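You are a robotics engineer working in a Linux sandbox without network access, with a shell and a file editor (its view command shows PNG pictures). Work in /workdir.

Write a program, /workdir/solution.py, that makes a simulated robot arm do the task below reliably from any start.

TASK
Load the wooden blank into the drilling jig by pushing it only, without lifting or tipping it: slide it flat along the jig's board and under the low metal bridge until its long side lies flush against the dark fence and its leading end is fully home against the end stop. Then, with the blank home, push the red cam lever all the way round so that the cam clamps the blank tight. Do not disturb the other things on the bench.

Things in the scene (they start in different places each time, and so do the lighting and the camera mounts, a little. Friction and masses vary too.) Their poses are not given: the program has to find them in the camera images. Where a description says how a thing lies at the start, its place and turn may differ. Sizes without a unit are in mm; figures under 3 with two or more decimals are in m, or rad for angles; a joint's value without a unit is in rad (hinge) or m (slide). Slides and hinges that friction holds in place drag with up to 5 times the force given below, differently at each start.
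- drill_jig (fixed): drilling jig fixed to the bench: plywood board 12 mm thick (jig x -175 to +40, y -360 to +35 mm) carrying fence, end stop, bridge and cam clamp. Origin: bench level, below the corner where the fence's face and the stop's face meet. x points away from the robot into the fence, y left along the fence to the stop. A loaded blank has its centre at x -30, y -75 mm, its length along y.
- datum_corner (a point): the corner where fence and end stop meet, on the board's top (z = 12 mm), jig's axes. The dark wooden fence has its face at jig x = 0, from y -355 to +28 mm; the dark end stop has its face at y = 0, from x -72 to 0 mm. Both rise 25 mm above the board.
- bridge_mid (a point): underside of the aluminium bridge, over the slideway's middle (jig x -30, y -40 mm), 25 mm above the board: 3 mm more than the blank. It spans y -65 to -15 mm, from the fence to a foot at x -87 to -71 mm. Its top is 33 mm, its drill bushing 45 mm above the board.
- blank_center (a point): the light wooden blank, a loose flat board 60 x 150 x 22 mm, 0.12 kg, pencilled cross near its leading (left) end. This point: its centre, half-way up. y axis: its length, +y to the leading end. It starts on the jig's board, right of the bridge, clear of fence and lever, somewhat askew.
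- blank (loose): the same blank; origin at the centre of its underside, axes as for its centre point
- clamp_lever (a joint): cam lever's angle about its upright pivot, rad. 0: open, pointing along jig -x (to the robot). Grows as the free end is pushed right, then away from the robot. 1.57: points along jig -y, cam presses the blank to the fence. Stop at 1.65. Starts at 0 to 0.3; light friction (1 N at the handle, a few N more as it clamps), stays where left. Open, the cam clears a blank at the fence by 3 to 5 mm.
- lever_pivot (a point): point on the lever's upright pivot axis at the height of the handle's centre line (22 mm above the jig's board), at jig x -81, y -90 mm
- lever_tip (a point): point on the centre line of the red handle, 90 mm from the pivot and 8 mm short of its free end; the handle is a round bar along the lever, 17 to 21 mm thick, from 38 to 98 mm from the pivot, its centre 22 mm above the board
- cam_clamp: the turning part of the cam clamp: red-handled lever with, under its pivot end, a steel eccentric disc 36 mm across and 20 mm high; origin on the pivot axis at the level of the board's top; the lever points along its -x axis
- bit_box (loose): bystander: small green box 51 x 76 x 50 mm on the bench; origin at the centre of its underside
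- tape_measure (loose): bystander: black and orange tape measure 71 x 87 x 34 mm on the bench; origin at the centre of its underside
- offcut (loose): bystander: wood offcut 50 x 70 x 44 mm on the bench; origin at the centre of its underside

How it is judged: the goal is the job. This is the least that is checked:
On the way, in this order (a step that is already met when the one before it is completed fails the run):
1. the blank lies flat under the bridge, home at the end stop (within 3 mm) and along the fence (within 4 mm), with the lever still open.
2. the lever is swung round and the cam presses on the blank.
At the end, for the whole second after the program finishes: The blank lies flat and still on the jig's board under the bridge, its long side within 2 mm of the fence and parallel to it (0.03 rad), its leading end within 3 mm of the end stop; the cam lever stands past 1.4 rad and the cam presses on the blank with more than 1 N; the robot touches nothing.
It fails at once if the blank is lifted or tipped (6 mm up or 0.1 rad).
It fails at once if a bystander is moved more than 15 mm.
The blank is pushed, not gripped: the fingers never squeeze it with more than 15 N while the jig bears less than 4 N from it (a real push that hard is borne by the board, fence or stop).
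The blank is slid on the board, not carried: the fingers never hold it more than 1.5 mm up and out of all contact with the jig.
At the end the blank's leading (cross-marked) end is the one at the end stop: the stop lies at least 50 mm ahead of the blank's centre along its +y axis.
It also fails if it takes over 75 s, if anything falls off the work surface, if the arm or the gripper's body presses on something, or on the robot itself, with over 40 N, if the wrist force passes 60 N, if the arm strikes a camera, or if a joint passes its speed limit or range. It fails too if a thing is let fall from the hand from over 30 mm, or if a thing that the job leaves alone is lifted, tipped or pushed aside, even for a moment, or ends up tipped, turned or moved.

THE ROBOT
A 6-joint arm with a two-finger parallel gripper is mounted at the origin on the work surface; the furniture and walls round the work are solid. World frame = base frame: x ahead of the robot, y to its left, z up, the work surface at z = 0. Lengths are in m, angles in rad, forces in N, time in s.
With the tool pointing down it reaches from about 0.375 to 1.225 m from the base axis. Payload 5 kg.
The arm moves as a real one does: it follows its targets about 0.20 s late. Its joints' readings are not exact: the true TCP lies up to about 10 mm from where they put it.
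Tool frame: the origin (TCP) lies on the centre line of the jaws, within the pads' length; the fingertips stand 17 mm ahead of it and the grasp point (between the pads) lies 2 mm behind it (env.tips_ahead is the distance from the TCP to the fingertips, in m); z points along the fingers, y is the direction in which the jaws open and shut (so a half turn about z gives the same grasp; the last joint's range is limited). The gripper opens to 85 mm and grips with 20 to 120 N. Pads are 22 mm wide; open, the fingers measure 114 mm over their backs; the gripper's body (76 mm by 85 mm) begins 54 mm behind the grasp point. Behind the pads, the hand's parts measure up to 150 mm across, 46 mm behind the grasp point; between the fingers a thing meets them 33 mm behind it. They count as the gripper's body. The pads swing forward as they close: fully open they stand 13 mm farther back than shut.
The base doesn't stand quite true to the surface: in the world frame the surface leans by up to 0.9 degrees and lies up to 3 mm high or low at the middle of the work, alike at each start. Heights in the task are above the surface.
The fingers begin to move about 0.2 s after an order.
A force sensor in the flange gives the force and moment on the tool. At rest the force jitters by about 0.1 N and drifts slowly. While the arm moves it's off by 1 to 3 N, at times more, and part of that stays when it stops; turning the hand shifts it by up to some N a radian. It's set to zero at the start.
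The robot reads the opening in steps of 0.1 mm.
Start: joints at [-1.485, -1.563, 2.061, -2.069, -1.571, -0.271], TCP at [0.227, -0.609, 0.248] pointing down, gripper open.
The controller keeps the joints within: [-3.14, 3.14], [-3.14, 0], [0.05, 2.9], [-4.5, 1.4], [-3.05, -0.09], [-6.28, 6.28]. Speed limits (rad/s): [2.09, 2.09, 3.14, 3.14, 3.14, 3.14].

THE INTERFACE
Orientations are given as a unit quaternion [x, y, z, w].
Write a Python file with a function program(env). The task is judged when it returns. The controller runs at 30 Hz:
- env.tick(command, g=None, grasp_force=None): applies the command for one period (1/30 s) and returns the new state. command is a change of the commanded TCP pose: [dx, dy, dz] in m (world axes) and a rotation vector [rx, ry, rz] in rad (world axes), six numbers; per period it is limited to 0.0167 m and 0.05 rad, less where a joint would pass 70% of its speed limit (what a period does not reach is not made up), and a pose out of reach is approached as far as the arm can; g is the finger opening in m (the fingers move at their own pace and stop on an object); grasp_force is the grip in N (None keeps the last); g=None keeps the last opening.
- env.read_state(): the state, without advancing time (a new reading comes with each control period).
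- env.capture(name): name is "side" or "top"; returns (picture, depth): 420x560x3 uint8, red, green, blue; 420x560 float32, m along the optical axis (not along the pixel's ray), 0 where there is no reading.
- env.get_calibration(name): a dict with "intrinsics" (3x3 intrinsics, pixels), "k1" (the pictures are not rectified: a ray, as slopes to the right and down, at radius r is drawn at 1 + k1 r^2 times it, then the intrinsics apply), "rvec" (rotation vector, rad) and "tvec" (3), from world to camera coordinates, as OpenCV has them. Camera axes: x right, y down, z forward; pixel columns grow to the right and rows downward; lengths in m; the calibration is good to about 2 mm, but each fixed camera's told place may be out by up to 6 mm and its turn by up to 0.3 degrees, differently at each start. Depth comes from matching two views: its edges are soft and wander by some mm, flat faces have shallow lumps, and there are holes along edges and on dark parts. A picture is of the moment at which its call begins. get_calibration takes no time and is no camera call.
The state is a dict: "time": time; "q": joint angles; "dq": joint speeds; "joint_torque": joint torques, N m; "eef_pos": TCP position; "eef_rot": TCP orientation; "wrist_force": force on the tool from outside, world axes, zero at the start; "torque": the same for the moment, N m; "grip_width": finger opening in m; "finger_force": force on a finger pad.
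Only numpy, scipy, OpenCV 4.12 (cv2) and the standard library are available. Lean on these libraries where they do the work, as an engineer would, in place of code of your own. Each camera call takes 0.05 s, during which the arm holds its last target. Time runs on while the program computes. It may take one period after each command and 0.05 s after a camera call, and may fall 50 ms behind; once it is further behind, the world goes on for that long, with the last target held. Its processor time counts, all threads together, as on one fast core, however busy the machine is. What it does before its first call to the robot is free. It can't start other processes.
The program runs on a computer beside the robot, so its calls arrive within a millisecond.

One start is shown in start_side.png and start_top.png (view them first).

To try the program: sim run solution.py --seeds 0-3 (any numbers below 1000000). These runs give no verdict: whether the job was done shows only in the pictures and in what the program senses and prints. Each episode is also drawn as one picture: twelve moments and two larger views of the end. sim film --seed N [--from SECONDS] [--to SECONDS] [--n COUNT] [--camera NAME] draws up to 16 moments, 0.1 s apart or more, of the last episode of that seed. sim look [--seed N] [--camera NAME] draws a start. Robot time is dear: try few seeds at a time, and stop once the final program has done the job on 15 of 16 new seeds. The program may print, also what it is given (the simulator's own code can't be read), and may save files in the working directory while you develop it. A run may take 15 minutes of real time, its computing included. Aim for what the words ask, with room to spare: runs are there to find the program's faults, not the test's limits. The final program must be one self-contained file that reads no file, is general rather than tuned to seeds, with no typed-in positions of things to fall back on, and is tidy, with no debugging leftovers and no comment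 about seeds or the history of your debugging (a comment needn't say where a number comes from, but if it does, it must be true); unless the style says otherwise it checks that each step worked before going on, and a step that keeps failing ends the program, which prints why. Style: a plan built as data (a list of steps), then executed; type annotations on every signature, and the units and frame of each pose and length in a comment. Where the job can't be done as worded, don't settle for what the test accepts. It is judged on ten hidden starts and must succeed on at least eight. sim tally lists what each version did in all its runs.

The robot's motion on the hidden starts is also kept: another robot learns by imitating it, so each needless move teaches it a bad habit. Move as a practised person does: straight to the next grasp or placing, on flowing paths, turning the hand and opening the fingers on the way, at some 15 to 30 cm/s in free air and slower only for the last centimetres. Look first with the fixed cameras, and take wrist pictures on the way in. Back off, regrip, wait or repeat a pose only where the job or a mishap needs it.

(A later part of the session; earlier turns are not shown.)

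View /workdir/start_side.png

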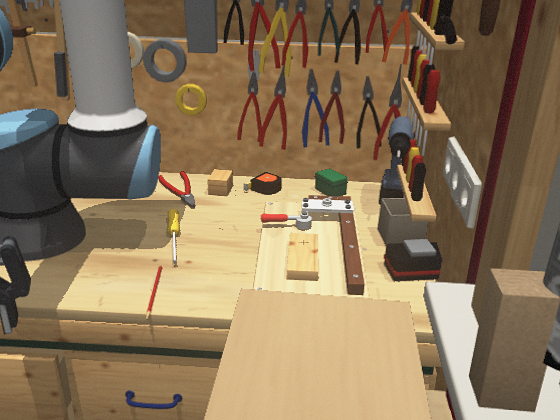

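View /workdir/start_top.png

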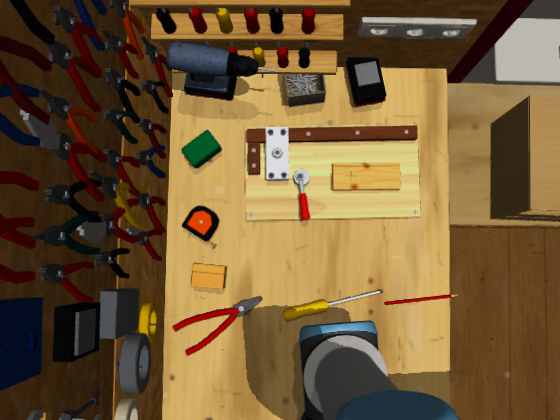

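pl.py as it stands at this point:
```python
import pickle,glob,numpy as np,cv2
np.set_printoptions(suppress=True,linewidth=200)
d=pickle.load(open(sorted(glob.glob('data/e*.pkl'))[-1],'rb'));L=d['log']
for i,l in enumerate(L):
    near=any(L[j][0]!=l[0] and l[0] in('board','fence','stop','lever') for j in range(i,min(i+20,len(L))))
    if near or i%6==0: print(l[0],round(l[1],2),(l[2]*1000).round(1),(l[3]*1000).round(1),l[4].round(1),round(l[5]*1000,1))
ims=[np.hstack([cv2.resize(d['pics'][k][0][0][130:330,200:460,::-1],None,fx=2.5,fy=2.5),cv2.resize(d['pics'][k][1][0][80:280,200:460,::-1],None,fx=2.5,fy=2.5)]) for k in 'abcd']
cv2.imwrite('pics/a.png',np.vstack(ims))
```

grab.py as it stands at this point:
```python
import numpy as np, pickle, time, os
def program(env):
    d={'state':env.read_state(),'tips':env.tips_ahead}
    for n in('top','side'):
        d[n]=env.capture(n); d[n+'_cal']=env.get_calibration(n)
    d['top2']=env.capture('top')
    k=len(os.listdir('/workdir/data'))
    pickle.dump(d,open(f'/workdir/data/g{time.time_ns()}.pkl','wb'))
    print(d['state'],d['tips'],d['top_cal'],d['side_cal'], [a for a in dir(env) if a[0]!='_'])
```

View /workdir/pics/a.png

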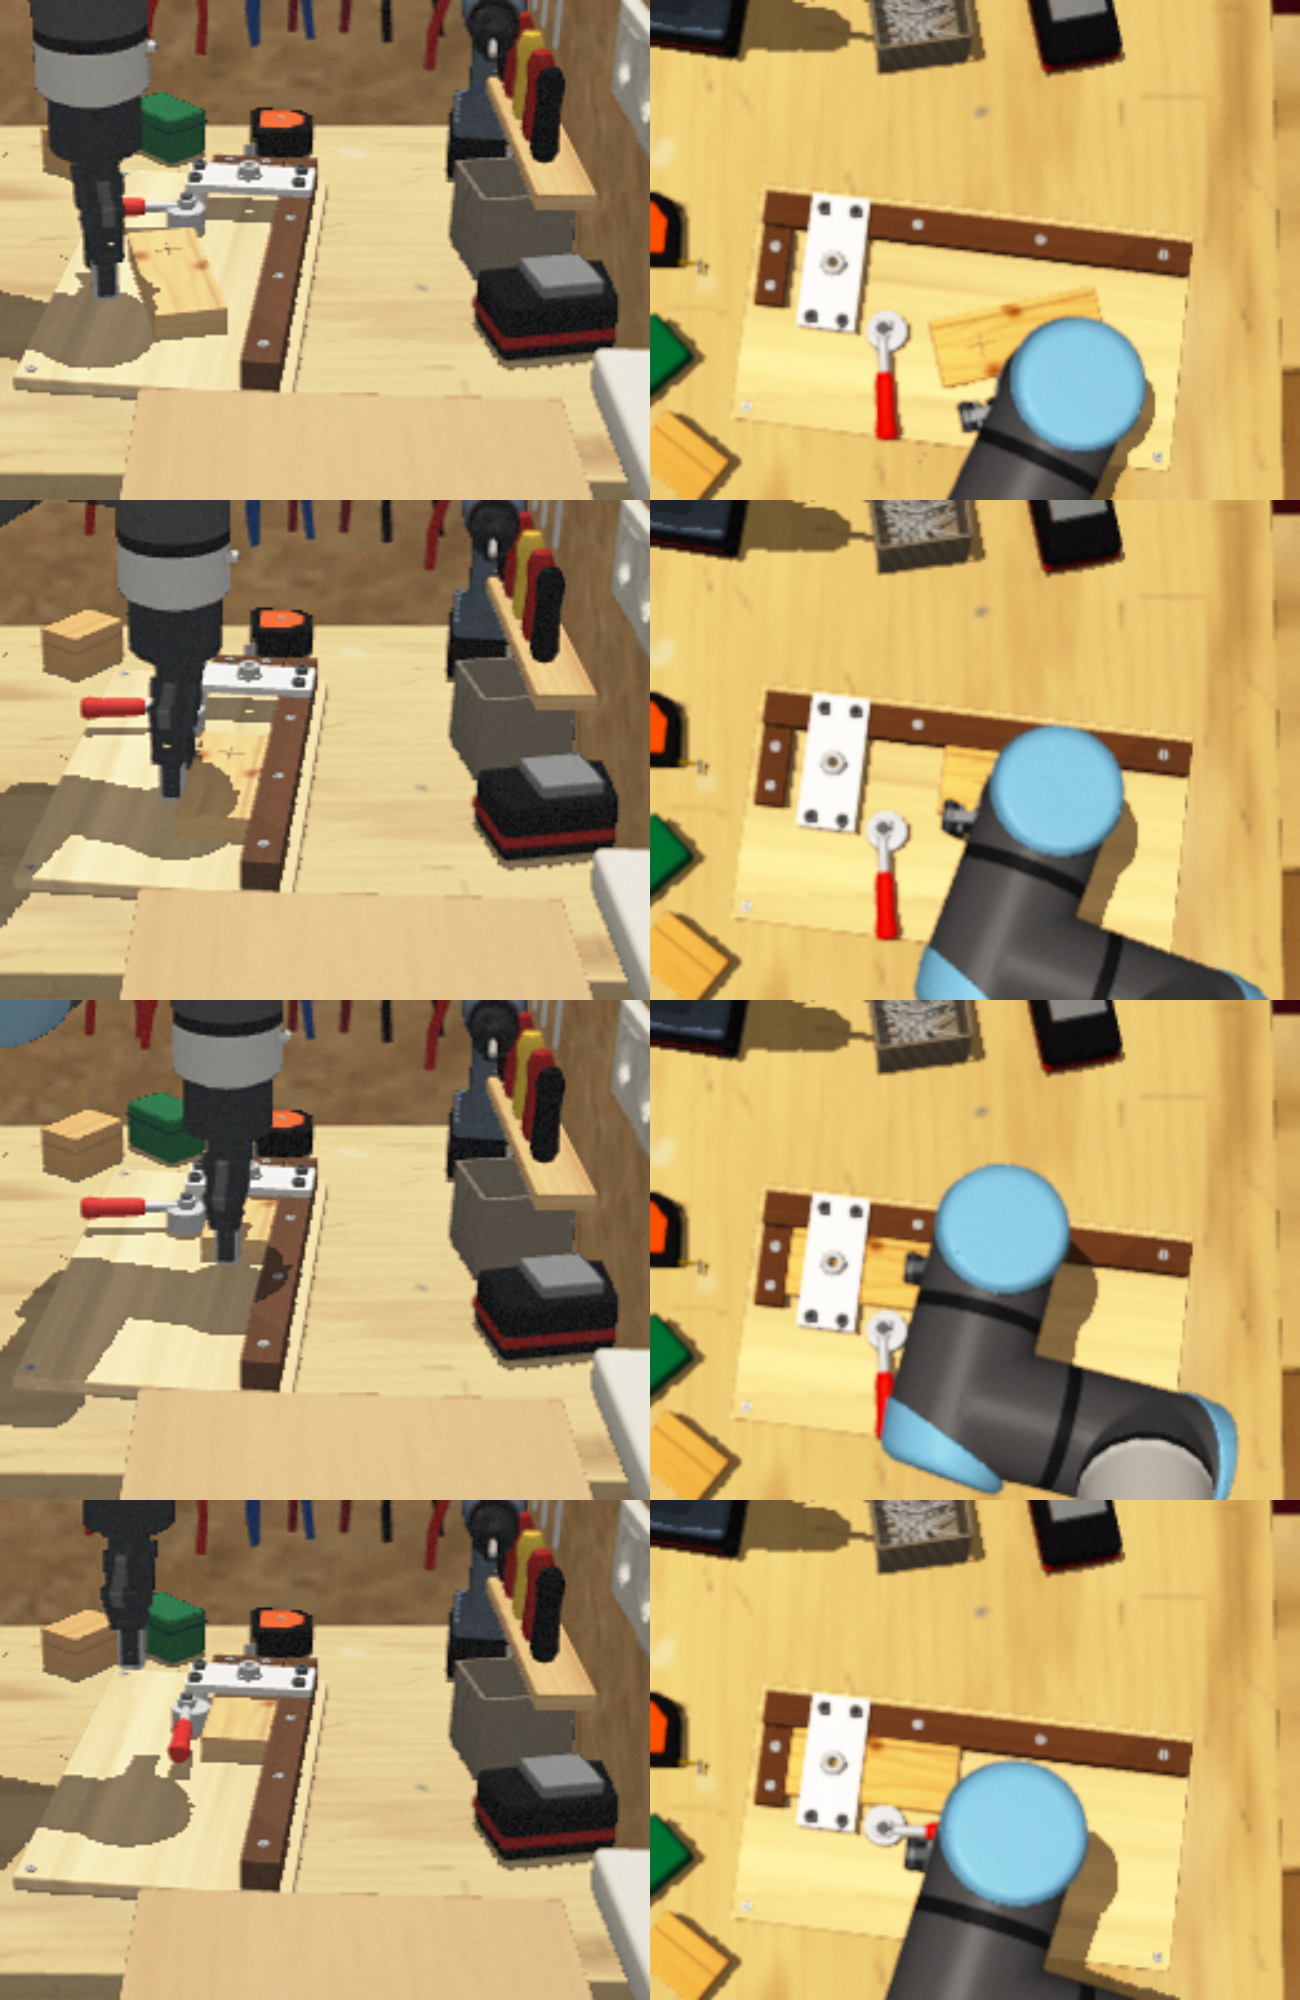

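```bash
cd /workdir; cat > motion.py <<'E'


# ---------------------------------------------------------------- moving

PERIOD = 1 / 30  # s
ARM_LAG = 0.2  # s
ACCELERATION = 0.6  # m/s^2, along and across the path
FREE_SPEED, NEAR_SPEED, PUSH_SPEED = 0.28, 0.16, 0.09  # m/s
FEEL_SPEED, LAND_SPEED = 0.016, 0.010  # m/s; the arm is stiffest upright
SETTLING = 0.3  # s: nearing a contact, the speed is the distance left over this time
TOUCH_FORCE, CLAMP_FORCE, BUMP_FORCE = 6.0, 20.0, 18.0  # N


class Hand:
    """Moves the downward-pointing hand.

    A pose is (x, y, height, yaw) in self.frame: the place of the shut fingertips (m)
    and the turn of the hand (rad); at yaw 0 the jaws open along the frame's y.
    """

    def __init__(self, env: Any, frame: Frame) -> None:
        self.env = env
        self.frame = frame
        self.state = env.read_state()
        self.target = self.pose()  # last commanded pose
        self.speed = 0.0  # m/s, last commanded
        self.forces = [self.state["wrist_force"]]  # N, world; one per period

    def pose(self) -> Array:
        """The pose as the joints report it."""
        tool = Rotation.from_quat(self.state["eef_rot"]).as_matrix()
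        tips = self.state["eef_pos"] + self.env.tips_ahead * tool[:, 2]
        return np.append(self.frame.from_world(tips), np.arctan2(tool[1, 0], tool[0, 0]) - self.frame.yaw)

    def set_frame(self, frame: Frame) -> None:
        """Work in another frame from now on; the hand does not move."""
        tips = self.frame.to_world(self.target[:2], self.target[2])
        self.target = np.append(frame.from_world(tips), self.target[3] + self.frame.yaw - frame.yaw)
        self.frame = frame

    def reckon(self, axis: int, error: float) -> None:
        """Shift the frame by an error (m) that a touch has shown along one of its axes."""
        shift = error * np.eye(3)[axis]
        self.set_frame(replace(self.frame, origin=self.frame.origin + turn(shift[:2], self.frame.yaw),
                               board=self.frame.board + [0, 0, shift[2]]))

    def command(self, pose: Array, opening: float | None = None) -> None:
        """Command a pose, and perhaps a finger opening (m), for one period."""
        step = self.frame.to_world(pose[:2], pose[2]) - self.frame.to_world(self.target[:2], self.target[2])
        self.state = self.env.tick([*step, 0.0, 0.0, pose[3] - self.target[3]], opening)
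        self.target = pose
        self.speed = float(np.linalg.norm(step)) / PERIOD
        self.forces.append(self.state["wrist_force"])

    def recent_force(self) -> Array:
        """The sensor's level (N, world) over the last half second; it shifts as the hand moves."""
        return np.median(self.forces[-15:], axis=0)

    def recoil(self, direction: Array, distance: float) -> None:
        """Stop at a contact met along direction (unit vector) and give way by distance (m)."""
        self.command(np.append(self.pose()[:3] - distance * direction, self.target[3]))
        self.speed = 0.0

    def glide(self, poses: Sequence[Any], speeds: Sequence[float], end_speed: float = 0.0,
              opening: float | None = None) -> None:
        """Flow through poses, rounding the corners, at speeds (m/s; one for each leg)."""
        corners = np.vstack([self.target, *poses])
        legs = len(poses)
        degree = min(2, legs)
        knots = np.r_[[0.0] * degree, np.linspace(0, 1, legs + 2 - degree), [1.0] * degree]
        blend = interpolate.BSpline(knots, np.eye(legs + 1), degree)(np.linspace(0, 1, 400))
        path = blend @ corners
        steps = np.diff(path[:, :3], axis=0)
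        lengths = np.linalg.norm(steps, axis=1) + 1e-9
        along = np.r_[0.0, np.cumsum(lengths)]
        headings = steps / lengths[:, None]
        bend = np.linalg.norm(np.gradient(headings, axis=0), axis=1) / lengths + 1e-6  # 1/m

        limit = np.minimum(blend @ np.r_[speeds[0], speeds], np.sqrt(ACCELERATION / np.r_[bend, bend[-1]]))
        if end_speed > 0:
            limit = np.minimum(limit, end_speed + (along[-1] - along) / SETTLING)
        limit[0], limit[-1] = self.speed, end_speed
        gain = 2 * ACCELERATION * along
        squared = np.minimum(np.minimum.accumulate(limit ** 2 - gain) + gain,
                             np.minimum.accumulate((limit ** 2 + gain)[::-1])[::-1] - gain)
        speed = np.sqrt(np.maximum(squared, 1e-8))
        times = np.r_[0.0, np.cumsum(2 * lengths / (speed[1:] + speed[:-1]))]

        moments = np.linspace(0, times[-1], int(np.ceil(times[-1] / PERIOD)) + 1)[1:]
        for moment, pose in zip(moments, interpolate.make_interp_spline(times, path, k=1)(moments)):
            self.command(pose, opening)
            # Early on, the force of the touch before this move is still dying away.
            if moment > 2 * ARM_LAG and np.linalg.norm(self.forces[-1] - self.recent_force()) > BUMP_FORCE:
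                self.recoil(headings[np.searchsorted(times, moment - ARM_LAG) - 1], 0.008)
                raise StepFailed("the hand met something on its way")

    def feel(self, direction: Any, distance: float, speed: float, force: float = TOUCH_FORCE,
             give: float = 0.003, level: Array | None = None) -> Array:
        """Creep along direction (unit vector) until it takes force (N); return the pose there.

        It goes distance (m) at most, at speed (m/s), and gives way by give (m) after the touch.
        level (N, world) is the sensor's reading with nothing touched; by default, the recent one.
        """
        direction = np.array(direction, float)
        in_world = np.append(turn(direction[:2], self.frame.yaw), direction[2])
        level = self.recent_force() if level is None else level
        for _ in range(int(distance / speed / PERIOD)):
            self.command(self.target + np.append(direction * speed * PERIOD, 0.0))
            if (level - self.forces[-1]) @ in_world > force:
                touched = self.pose()
                self.recoil(direction, give)
                return touched
        raise StepFailed("the hand felt nothing where it should have")

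    def settle(self) -> None:
        """Let the arm catch up with its target."""
        for _ in range(round(1.5 * ARM_LAG / PERIOD)):
            self.command(self.target)


# ---------------------------------------------------------------- the job

PAD_HALF_WIDTH = 0.011  # m, across the jaws
FINGER_THICKNESS = 0.013  # m, along the jaws
FORK_OPENING = 0.050  # m: two fingers this far apart push the blank without spinning it
FORK_SETBACK = 0.004  # m by which the tips stand back at that opening
PUSH_HEIGHT, LEVER_PUSH_HEIGHT, CLEAR_HEIGHT = 0.006, 0.010, 0.060  # m, shut tips above the board
PLACE_DOUBT, HEIGHT_DOUBT = 0.018, 0.012  # m by which camera and arm may disagree before a touch
LEVER_ARM = 0.078  # m from the pivot to where the handle is pushed
LEVER_OPEN, LEVER_NEARLY_SHUT, LEVER_SHUT = 0.45, 1.45, 1.52  # rad


@dataclass
class Job:
    """The robot, and what is known of the scene (jig frame)."""
    env: Any
    hand: Hand | None = None
    blank_xy: Array | None = None  # m, its centre
    blank_yaw: float = 0.0  # rad
    lever: float = 0.0  # rad


def look(job: Job) -> None:
    """Find jig, blank and lever with the top camera."""
    view = View(job.env, "top")
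    jig = find_jig(view)
    blank = find_blank(view, jig)
    job.blank_xy = turn(blank.origin - jig.origin, -jig.yaw)
    job.blank_yaw = blank.yaw - jig.yaw
    job.lever = find_lever(view, jig)
    if job.lever > LEVER_OPEN:
        raise StepFailed(f"the lever is not open ({job.lever:.2f} rad)")
    # The bench's height is better known than the camera can tell it.
    jig = replace(jig, board=np.array([0.0, 0.0, BOARD_THICKNESS]))
    job.hand = job.hand or Hand(job.env, jig)
    job.hand.set_frame(jig)


def land_beside_blank(job: Job) -> None:
    """Bring the parted fingers down on the blank's near side; a touch gives the board's height."""
    hand, yaw = job.hand, job.blank_yaw
    spot = job.blank_xy + turn([-BLANK_WIDTH / 2 - PAD_HALF_WIDTH - PLACE_DOUBT, 0.0], yaw)
    hand.glide([[*spot, 0.11, yaw], [*spot, CLEAR_HEIGHT, yaw], [*spot, HEIGHT_DOUBT - FORK_SETBACK, yaw]],
               [FREE_SPEED, FREE_SPEED, NEAR_SPEED], LAND_SPEED, FORK_OPENING)
    touched = hand.feel([0, 0, -1], 2.5 * HEIGHT_DOUBT, LAND_SPEED, give=PUSH_HEIGHT + FORK_SETBACK)
    hand.reckon(2, touched[2] + FORK_SETBACK)


def push_to_fence(job: Job) -> None:
    """Push the blank across, squaring it on the way, until the fence bears it."""
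    hand = job.hand
    flush_x = -BLANK_WIDTH - PAD_HALF_WIDTH
    y = job.blank_xy[1]
    start, end = hand.target, np.array([flush_x - PLACE_DOUBT, y, PUSH_HEIGHT, 0.0])
    hand.glide([end], [PUSH_SPEED], FEEL_SPEED)
    error = hand.feel([1, 0, 0], 2.3 * PLACE_DOUBT, FEEL_SPEED)[0] - flush_x
    hand.reckon(0, error)


def slide_home(job: Job) -> None:
    """Round the blank's rear corner, shutting the fingers, and push it along the fence to the stop.

    Pushing on the side away from the fence keeps the leading end turned into it,
    and a slight drift towards the fence keeps the rear end there too.
    """
    hand = job.hand
    home_y = -BLANK_LENGTH - FINGER_THICKNESS
    behind = job.blank_xy[1] + home_y + BLANK_LENGTH / 2 - PLACE_DOUBT - 0.010
    x, y = hand.target[:2]
    route = [(x - 0.010, y - 0.010), (x - 0.010, behind), (-0.040, behind), (-0.039, behind + 0.030),
             (-0.034, home_y - PLACE_DOUBT)]
    hand.glide([[*xy, PUSH_HEIGHT, 0.0] for xy in route],
               [NEAR_SPEED, NEAR_SPEED, NEAR_SPEED, PUSH_SPEED, PUSH_SPEED], FEEL_SPEED, opening=0.0)
    error = hand.feel([0, 1, 0], 2.3 * PLACE_DOUBT, FEEL_SPEED)[1] - home_y
    hand.reckon(1, error)


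def behind_handle(angle: float, height: float) -> Array:
    """Hand pose (jig frame) at which the shut fingers just touch the lever at an angle (rad)."""
    forward = turn(lever_direction(angle), np.pi / 2)
    standoff = HANDLE_RADIUS + np.abs(forward) @ [PAD_HALF_WIDTH, FINGER_THICKNESS]
    return np.array([*(PIVOT + LEVER_ARM * lever_direction(angle) - standoff * forward), height, 0.0])


def close_lever(job: Job) -> None:
    """Hop over the handle and sweep it round until it goes no further."""
    hand = job.hand
    level = np.median(hand.forces[-45:], axis=0)
    first = job.lever - 0.15
    x, y = hand.target[:2]
    hop = [[x, y - 0.006, CLEAR_HEIGHT, 0.0], behind_handle(first, CLEAR_HEIGHT),
           behind_handle(first, LEVER_PUSH_HEIGHT)]
    sweep = [behind_handle(angle, LEVER_PUSH_HEIGHT) for angle in np.linspace(job.lever, LEVER_NEARLY_SHUT, 8)]
    hand.glide(hop + sweep, [NEAR_SPEED, FREE_SPEED, NEAR_SPEED] + [PUSH_SPEED] * len(sweep), FEEL_SPEED)
    touched = hand.feel([1, 0, 0], 0.030, FEEL_SPEED, CLAMP_FORCE, level=level)
    if touched[0] < behind_handle(LEVER_SHUT, 0.0)[0]:
        raise StepFailed("the lever stuck short of its clamping angle")


def let_go(job: Job) -> None:
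    """Lift the hand clear, and see with the side camera that the lever has stayed shut."""
    hand = job.hand
    x, y = hand.target[:2]
    hand.glide([[x - 0.012, y, LEVER_PUSH_HEIGHT + 0.005, 0.0], [x - 0.020, y, CLEAR_HEIGHT + 0.02, 0.0]],
               [NEAR_SPEED, NEAR_SPEED])
    hand.settle()
    job.lever = find_lever(View(job.env, "side"), hand.frame)
    print(job.lever)


def program(env: Any) -> None:
    job = Job(env)
    for step in (look, land_beside_blank, push_to_fence, slide_home, close_lever, let_go):
        step(job)
E
cat > dev.py <<'E'

_program=program
def program(env):
    import pickle,time
    log=[];pics=[];hs=[]
    oc,orc,of=Hand.command,Hand.reckon,Hand.feel
    def command(s,p,o=None):
        oc(s,p,o);hs[:]=[s];f=s.state['wrist_force']
        log.append((s.state['time'],p.copy(),s.pose(),np.r_[turn(f[:2],-s.frame.yaw),f[2]],s.state['grip_width'],s.state['eef_pos']))
    def reckon(s,a,e): print('axis',a,'err %.1f'%(e*1e3),'t %.1f'%s.state['time']);orc(s,a,e)
    def feel(s,*a,**k):
        r=of(s,*a,**k);marks.append(len(log))
        if 'level' in k: print('lever x %.1f'%(r[0]*1e3))
        return r
    marks=[];Hand.command,Hand.reckon,Hand.feel=command,reckon,feel
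    d={n+'_cal':env.get_calibration(n) for n in('top','side')}
    class W:
        def __getattr__(s,k):return getattr(env,k)
        def capture(s,n):
            r=env.capture(n);d.setdefault(n,r);return r
    try:_program(W())
    finally:
        F=np.array([l[3] for l in log])
        print('peaks',[round(float(np.linalg.norm(F[m-3:m+6]-np.median(F[m-20:m-3],0),axis=1).max()),0) for m in marks])
        d.update(log=log,marks=marks,end_top=env.capture('top'),end_side=env.capture('side'),frame=(hs[0].frame.origin,hs[0].frame.yaw))
        pickle.dump(d,open(f'/workdir/data/g{time.time_ns()}.pkl','wb'))
E
cat percep.py motion.py dev.py > t2.py; sim run t2.py --seeds 1-4
```

```text
seed 1: ran (18.47 s, 0.07 s of it while the program computed)
  peaks (forces smoothed over 0.04 s; joint_speed as a share of its limit): {'wrist_N': 42.45, 'joint_speed': 0.27}
  printed:
    axis 2 err 5.3 t 4.7
    axis 0 err 6.0 t 7.5
    axis 1 err -12.9 t 11.4
    lever x -93.5
    1.6210321708550584
    peaks [34.0, 27.0, 20.0, 39.0]
seed 2: ran (18.6 s, 0.13 s of it while the program computed)
  peaks (forces smoothed over 0.04 s; joint_speed as a share of its limit): {'wrist_N': 40.35, 'joint_speed': 0.29}
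  printed:
    axis 2 err 4.6 t 5.0
    axis 0 err -1.1 t 7.3
    axis 1 err -5.3 t 11.4
    lever x -94.1
    1.6155641655779338
    peaks [47.0, 36.0, 20.0, 39.0]
seed 3: ran (19.14 s, 0.07 s of it while the program computed)
  peaks (forces smoothed over 0.04 s; joint_speed as a share of its limit): {'wrist_N': 41.22, 'joint_speed': 0.3}
  printed:
    axis 2 err 4.6 t 4.8
    axis 0 err 1.1 t 7.4
    axis 1 err 0.8 t 12.1
    lever x -93.5
    1.657551799891167
    peaks [49.0, 33.0, 16.0, 39.0]
seed 4: stopped at 18.11 s: the program stopped with an error, or used up its computing time (18.11 s, 0.07 s of it while the program computed)
  peaks (forces smoothed over 0.04 s; joint_speed as a share of its limit): {'wrist_N': 39.86, 'joint_speed': 0.29}
  printed:
    Traceback (most recent call last):
      File "/workdir/t2.py", line 447, in program
        try:_program(W())
            ~~~~~~~~^^^^^
      File "/workdir/t2.py", line 426, in program
        step(job)
        ~~~~^^^^^
      File "/workdir/t2.py", line 419, in let_go
        job.lever = find_lever(View(job.env, "side"), hand.frame)
                    ~~~~~~~~~~^^^^^^^^^^^^^^^^^^^^^^^^^^^^^^^^^^^
      File "/workdir/t2.py", line 191, in find_lever
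        raise StepFailed("the red handle is not to be seen")
    program.StepFailed: the red handle is not to be seen
    axis 2 err 4.7 t 5.0
    axis 0 err 9.6 t 7.9
    axis 1 err -3.2 t 12.4
    lever x -94.1
    peaks [47.0, 32.0, 21.0, 35.0]
seed 1 drawn, picture: /workdir/pics/film_11_1.png
seed 2 drawn, picture: /workdir/pics/film_11_2.png
seed 3 drawn, picture: /workdir/pics/film_11_3.png
seed 4 drawn, picture: /workdir/pics/film_11_4.png
4 run
```

View /workdir/pics/film_11_4.png

```bash
cd /workdir; cat > pl.py <<'E'
import pickle,glob,numpy as np,cv2
np.set_printoptions(suppress=True,linewidth=250)
fs=sorted(glob.glob('data/g*.pkl'))[-4:]
for f in fs:
    d=pickle.load(open(f,'rb'));L=d['log'];m=d['marks'][-1];F=np.array([l[3] for l in L]);F-=F[-1]
    print(f);print(np.array([L[i][2][0]*1e3 for i in range(m-60,m+8,2)]).round(0));print((-F[m-60:m+8:2,0]).round(0));print(F[m-4:m+5].round(0).T)
    print('sweep',np.linalg.norm(F[m-140:m-60:2],axis=1).round(0))
P=np.array([l[5] for l in L]);v=np.linalg.norm(np.diff(P,axis=0),axis=1)*30
for i in range(0,len(v),5):print(round(L[i][0],1),(L[i][2]*1e3).round(0),int(v[i]*1e3),F[i].round(0),round(L[i][4]*1e3))
E
python pl.py
```

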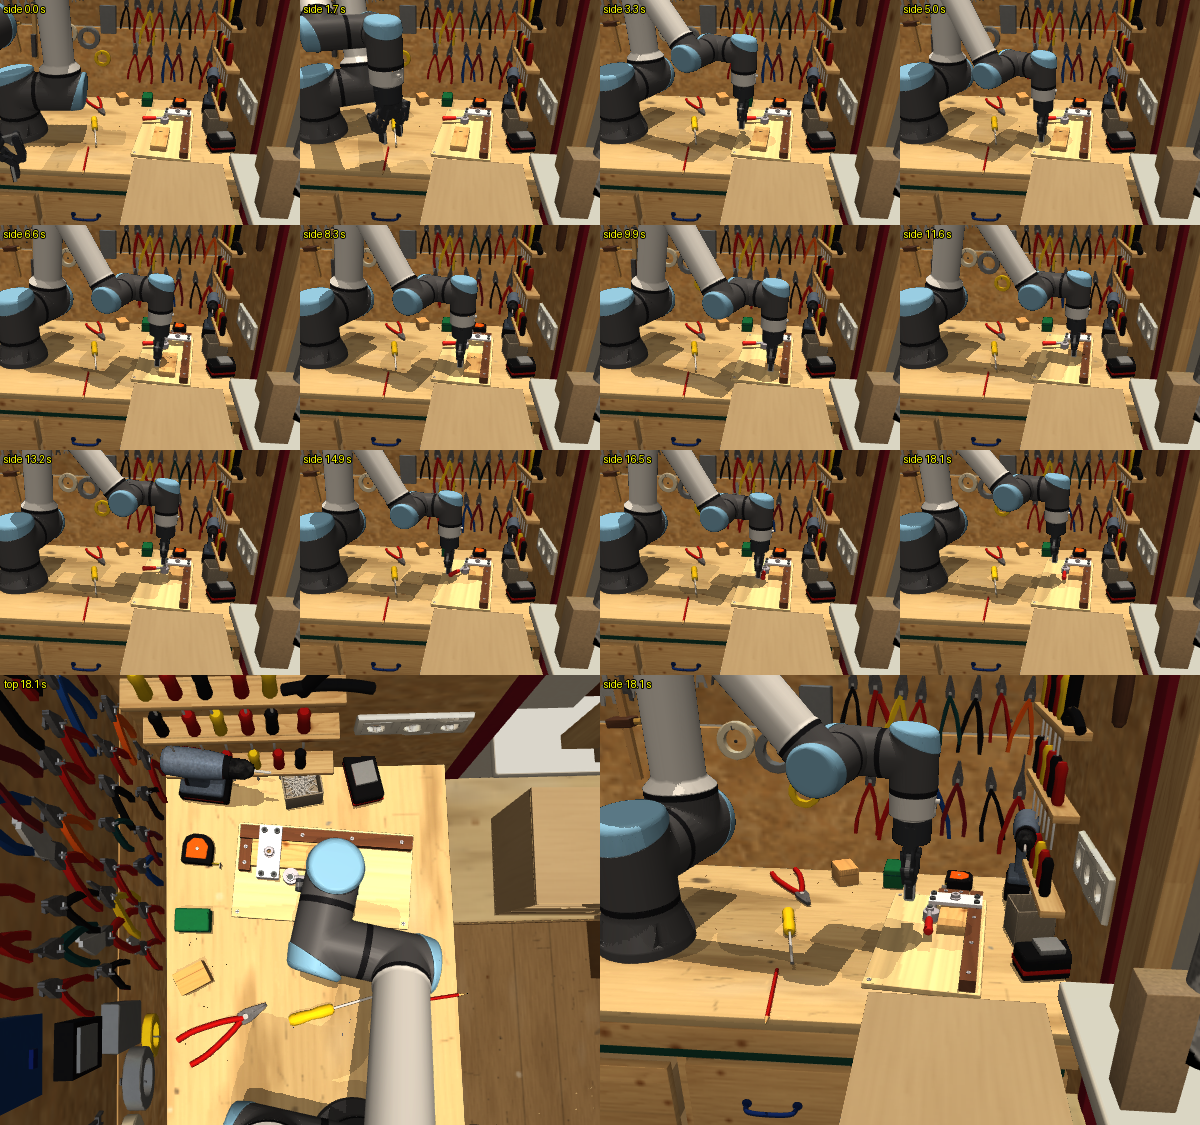

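```text
data/g1799213279480122814.pkl
[-141. -136. -132. -128. -125. -122. -119. -117. -116. -114. -113. -112. -111. -110. -109. -108. -107. -106. -105. -104. -103. -101. -100.  -99.  -98.  -97.  -96.  -95.  -94.  -94.  -93.  -94.  -95.  -97.]
[-0. -0. -0.  0.  1.  1.  1.  2.  2.  2.  3.  3.  4.  5.  6.  7.  7.  8.  8.  7.  6.  8.  6.  8. 10. 10. 10. 10. 10. 27. 39. 15. -1. -0.]
[[-10. -20. -27. -34. -39. -29. -15.  -3.   1.]
 [ -7.  -7.  -8.  -9.  -9.  -7.  -6.  -3.   0.]
 [  2.   8.  16.  22.  28.  22.  12.   2.  -0.]]
sweep [17. 14.  1.  1.  2.  2.  2.  1.  2.  2.  2.  2.  2.  2.  2.  1.  1.  1.  1.  1.  1.  2.  1.  1.  1.  1.  2.  1.  5.  5.  5.  5.  5.  5.  5.  5.  5.  5.  4.  5.]
data/g1799213279658652851.pkl
[-143. -139. -134. -130. -126. -123. -120. -118. -116. -115. -114. -113. -111. -110. -109. -108. -107. -106. -105. -104. -103. -102. -101. -100.  -99.  -98.  -97.  -96.  -95.  -94.  -94.  -94.  -96.  -98.]
[-0.  0.  1.  1.  1.  0.  1.  2.  2.  2.  3.  4.  4.  4.  5.  6.  7.  7.  7.  6.  6.  5.  9.  6.  7.  6.  7.  8.  8. 24. 36. 14. -0. -1.]
[[ -8. -18. -24. -31. -36. -27. -14.  -4.   0.]
 [ -5.  -6.  -7.  -8.  -8.  -6.  -5.  -4.  -0.]
 [  5.  10.  17.  23.  29.  25.  14.   4.   1.]]
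sweep [22.  6.  1.  1.  1.  1.  1.  2.  2.  2.  1.  1.  2.  2.  2.  1.  1.  1.  1.  1.  1.  1.  2.  1.  0.  1.  1.  0.  3.  2.  2.  2.  2.  2.  2.  2.  2.  2.  2.  2.]
data/g1799213279747500015.pkl
[-141. -137. -132. -128. -125. -122. -119. -117. -116. -114. -113. -112. -111. -110. -109. -108. -107. -106. -105. -104. -102. -101. -100.  -99.  -98.  -97.  -96.  -95.  -94.  -93.  -93.  -94.  -95.  -97.]
[ 1.  1.  1.  2.  1.  2.  2.  2.  3.  3.  3.  3.  4.  5.  5.  5.  5.  6.  6.  8.  8.  8.  9.  8.  9.  8.  9.  9. 10. 25. 38. 15.  0.  1.]
[[-10. -19. -25. -33. -38. -28. -15.  -4.  -0.]
 [ -7.  -7.  -9.  -9. -10.  -8.  -6.  -3.   0.]
 [  1.   7.  15.  22.  27.  23.  12.   2.  -1.]]
sweep [ 1. 13. 11.  1.  1.  1.  2.  1.  1.  1.  1.  1.  1.  1.  1.  1.  1.  1.  1.  2.  1.  2.  1.  1.  0.  1.  1.  0.  1.  3.  4.  4.  4.  3.  4.  3.  3.  4.  3.  3.]
data/g1799213280469739302.pkl
[-142. -138. -134. -130. -126. -123. -120. -118. -116. -115. -114. -113. -112. -110. -109. -108. -107. -106. -105. -104. -103. -102. -101. -100.  -99.  -98.  -97.  -96.  -95.  -94.  -94.  -94.  -95.  -98.]
[ 0.  2.  1.  1.  1.  1.  2.  2.  3.  3.  3.  4.  4.  6.  6.  5.  7.  7.  6.  7.  7.  7.  8.  7.  7.  6.  9.  9.  8. 22. 34. 13.  0.  1.]
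[[ -8. -16. -22. -29. -34. -25. -13.  -3.  -0.]
 [ -6.  -6.  -8.  -9.  -9.  -7.  -6.  -3.  -0.]
 [  2.   7.  13.  20.  25.  22.  11.   1.  -0.]]
sweep [ 0. 12. 22.  5.  0.  1.  1.  1.  1.  0.  1.  1.  1.  1.  1.  1.  2.  1.  1.  1.  2.  2.  1.  1.  1.  0.  0.  1.  1.  1.  4.  3.  4.  3.  4.  3.  4.  3.  3.  3.]
0.2 [ -347.  -849.   219. -1111.] 0 [-5.  0.  0.] 85
0.3 [ -347.  -848.   219. -1108.] 33 [-5.  1.  0.] 85
0.5 [ -343.  -838.   217. -1089.] 116 [-5.  1.  0.] 64
0.7 [ -335.  -813.   213. -1045.] 213 [-5. -0.  0.] 50
0.8 [-322. -776.  206. -976.] 266 [-3. -1.  1.] 50
1.0 [-308. -734.  198. -898.] 278 [-4. -0. -0.] 50
1.2 [-293. -691.  190. -818.] 278 [-4.  0.  1.] 50
1.3 [-278. -647.  182. -738.] 280 [-3. -0.  0.] 50
1.5 [-263. -604.  174. -658.] 280 [-3. -0. -2.] 50
1.7 [-248. -561.  165. -578.] 280 [-3. -1.  0.] 50
1.8 [-234. -517.  156. -498.] 280 [-2. -0. -1.] 50
2.0 [-219. -474.  148. -418.] 277 [-1. -1.  1.] 50
2.2 [-204. -431.  138. -338.] 278 [-3. -0.  1.] 50
2.3 [-190. -388.  129. -258.] 279 [-2. -0.  1.] 50
2.5 [-175. -345.  119. -178.] 278 [-1. -1.  0.] 50
2.7 [-161. -303.  108. -101.] 246 [-1. -1.  1.] 50
2.8 [-150. -271.   98.  -41.] 165 [-0.  0.  1.] 50
3.0 [-144. -252.   89.   -7.] 75 [ 0.  0. -0.] 50
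3.2 [-143. -247.   78.    2.] 111 [-0. -0.  1.] 50
3.3 [-142. -246.   56.    4.] 133 [ 1. -1.  1.] 50
3.5 [-142. -246.   36.    4.] 94 [-0.  0. -1.] 50
3.7 [-143. -246.   23.    4.] 57 [-0.  1. -0.] 50
3.8 [-143. -246.   16.    4.] 32 [-0.  0.  1.] 50
4.0 [-143. -246.   11.    4.] 18 [-0. -0. -0.] 50
4.2 [-143. -246.    8.    4.] 12 [-1. -1.  0.] 50
4.3 [-143. -246.    7.    4.] 10 [ 0. -1.  0.] 50
4.5 [-143. -246.    5.    4.] 10 [ 0. -0. -0.] 50
4.7 [-143. -246.    3.    4.] 11 [ 0. -0.  0.] 50
4.8 [-143. -246.    2.    4.] 9 [ 0. -0.  1.] 50
5.0 [-142. -246.   -4.    4.] 22 [-20.   5.  43.] 50
5.2 [-141. -246.    3.    4.] 42 [-1.  0. -0.] 50
5.3 [-132. -246.    5.    3.] 75 [-1. -0.  0.] 50
5.5 [-119. -246.    6.    2.] 83 [ 0. -0. -0.] 50
5.7 [-106. -246.    6.    1.] 62 [-1.  1. -0.] 50
5.8 [ -97. -246.    6.    0.] 39 [-1. -1.  1.] 50
6.0 [ -92. -246.    6.    0.] 24 [-1. -0.  0.] 50
6.2 [ -89. -246.    6.   -0.] 16 [-1. -0. -0.] 50
6.3 [ -86. -246.    6.   -0.] 15 [-1. -1.  1.] 50
6.5 [ -83. -246.    6.   -0.] 16 [-1. -0.  1.] 50
6.7 [ -80. -246.    6.   -0.] 16 [-1. -1.  1.] 50
6.8 [ -78. -246.    6.   -0.] 16 [-0. -0.  1.] 50
7.0 [ -75. -246.    6.   -0.] 15 [-0. -1.  0.] 50
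7.2 [ -72. -246.    6.   -0.] 14 [-0. -0.  1.] 50
7.3 [ -70. -246.    6.   -0.] 16 [0. 0. 1.] 50
7.5 [ -67. -246.    6.   -0.] 15 [-1. -0. -0.] 50
7.7 [ -64. -246.    6.   -0.] 15 [-1.  0.  0.] 50
7.8 [ -62. -246.    6.   -0.] 10 [-0. -0. -0.] 50
8.0 [ -71. -246.    6.   -0.] 13 [-1. -0.  0.] 50
8.2 [ -75. -249.    6.    0.] 66 [ 1.  1. -0.] 42
8.3 [ -80. -265.    6.    0.] 134 [-1.  1. -0.] 17
8.5 [ -83. -288.    6.    0.] 153 [-1.  1.  0.] 0
8.7 [ -83. -314.    6.   -0.] 157 [ 0. -0.  0.] 0
8.8 [ -79. -340.    6.   -0.] 136 [-1. -1. -0.] 0
9.0 [ -69. -356.    6.   -0.] 97 [-1. -0. -0.] 0
9.2 [ -53. -359.    6.   -0.] 90 [-0. -0.  1.] 0
9.3 [ -43. -350.    6.   -0.] 93 [ 0. -1.  1.] 0
9.5 [ -40. -334.    6.   -0.] 104 [-0. -1.  0.] 0
9.7 [ -38. -316.    6.   -0.] 102 [ 0. -1.  1.] 0
9.8 [ -38. -299.    6.   -0.] 98 [-0. -2.  0.] 0
10.0 [ -37. -283.    6.    0.] 94 [-1. -1.  0.] 0
10.2 [ -37. -268.    6.   -0.] 93 [-1. -1.  0.] 0
10.3 [ -36. -252.    6.   -0.] 91 [-1. -1. -1.] 0
10.5 [ -36. -237.    6.   -0.] 90 [-1. -1.  0.] 0
10.7 [ -35. -222.    6.   -0.] 90 [-1. -1. -0.] 0
10.8 [ -35. -207.    6.   -0.] 82 [-1. -1. -0.] 0
11.0 [ -35. -195.    6.    0.] 56 [-1. -0. -0.] 0
11.2 [ -34. -187.    6.    0.] 33 [-1. -1.  0.] 0
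11.3 [ -34. -183.    6.    0.] 20 [-1. -1. -0.] 0
11.5 [ -34. -179.    6.   -0.] 18 [-1. -1. -0.] 0
11.7 [ -34. -177.    6.   -0.] 15 [-0. -0. -1.] 0
11.8 [ -34. -174.    6.   -0.] 16 [-0. -1. -0.] 0
12.0 [ -34. -171.    6.   -0.] 17 [-0. -1. -0.] 0
12.2 [ -34. -169.    6.   -0.] 15 [ 0. -0. -0.] 0
12.3 [ -34. -166.    6.   -0.] 8 [ -1. -12.   1.] 0
12.5 [ -34. -164.    6.   -0.] 19 [-0. -0. -0.] 0
12.7 [ -35. -166.   12.   -0.] 78 [ 0. -0. -1.] 0
12.8 [ -39. -164.   29.   -0.] 132 [ 1. -1. -0.] 0
13.0 [ -53. -155.   46.   -0.] 164 [ 1. -1.  0.] 0
13.2 [ -75. -139.   56.   -0.] 193 [ 1. -1. -0.] 0
13.3 [-102. -118.   59.   -0.] 222 [-1.  0.  1.] 0
13.5 [-131.  -95.   56.   -0.] 194 [-1. -0.  1.] 0
13.7 [-151.  -80.   48.    0.] 115 [-1.  1.  1.] 0
13.8 [-159.  -74.   33.    0.] 110 [ 0. -0.  1.] 0
14.0 [-161.  -75.   17.   -0.] 62 [ 0.  0. -0.] 0
14.2 [-162.  -83.   11.    0.] 71 [ 0.  1. -0.] 0
14.3 [-162.  -95.   10.    0.] 85 [0. 3. 1.] 0
14.5 [-160. -110.   10.    0.] 87 [0. 3. 1.] 0
14.7 [-155. -123.   10.    0.] 87 [1. 3. 1.] 0
14.8 [-148. -136.   10.    0.] 87 [-0.  3.  1.] 0
15.0 [-138. -147.   10.   -0.] 86 [-2.  3.  1.] 0
15.2 [-128. -155.   10.   -0.] 64 [-1.  3. -0.] 0
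15.3 [-120. -160.   10.    0.] 40 [-2.  3.  0.] 0
15.5 [-116. -163.   10.    0.] 22 [-3.  5.  1.] 0
15.7 [-113. -164.   10.    0.] 17 [-4.  4.  1.] 0
15.8 [-110. -164.   10.    0.] 16 [-6.  2.  3.] 0
16.0 [-107. -165.   10.   -0.] 15 [-7. -1.  2.] 0
16.2 [-105. -165.   10.   -0.] 15 [-8. -4.  3.] 0
16.3 [-102. -165.   10.   -0.] 16 [-7. -4.  2.] 0
16.5 [ -99. -165.   10.   -0.] 15 [-9. -6.  3.] 0
16.7 [ -97. -165.   10.   -0.] 15 [-9. -6.  3.] 0
16.8 [ -94. -165.   10.   -0.] 7 [-16.  -6.   7.] 0
17.0 [ -94. -165.    9.   -0.] 15 [-13.  -6.  11.] 0
17.2 [ -99. -165.   12.   -0.] 63 [-0. -0. -0.] 0
17.3 [-106. -165.   25.   -0.] 126 [1. 0. 0.] 0
17.5 [-111. -165.   48.   -0.] 142 [ 1.  0. -0.] 0
17.7 [-115. -165.   68.   -0.] 87 [ 1. -0.  1.] 0
17.8 [-116. -165.   78.   -0.] 21 [-0. -0.  1.] 0
```

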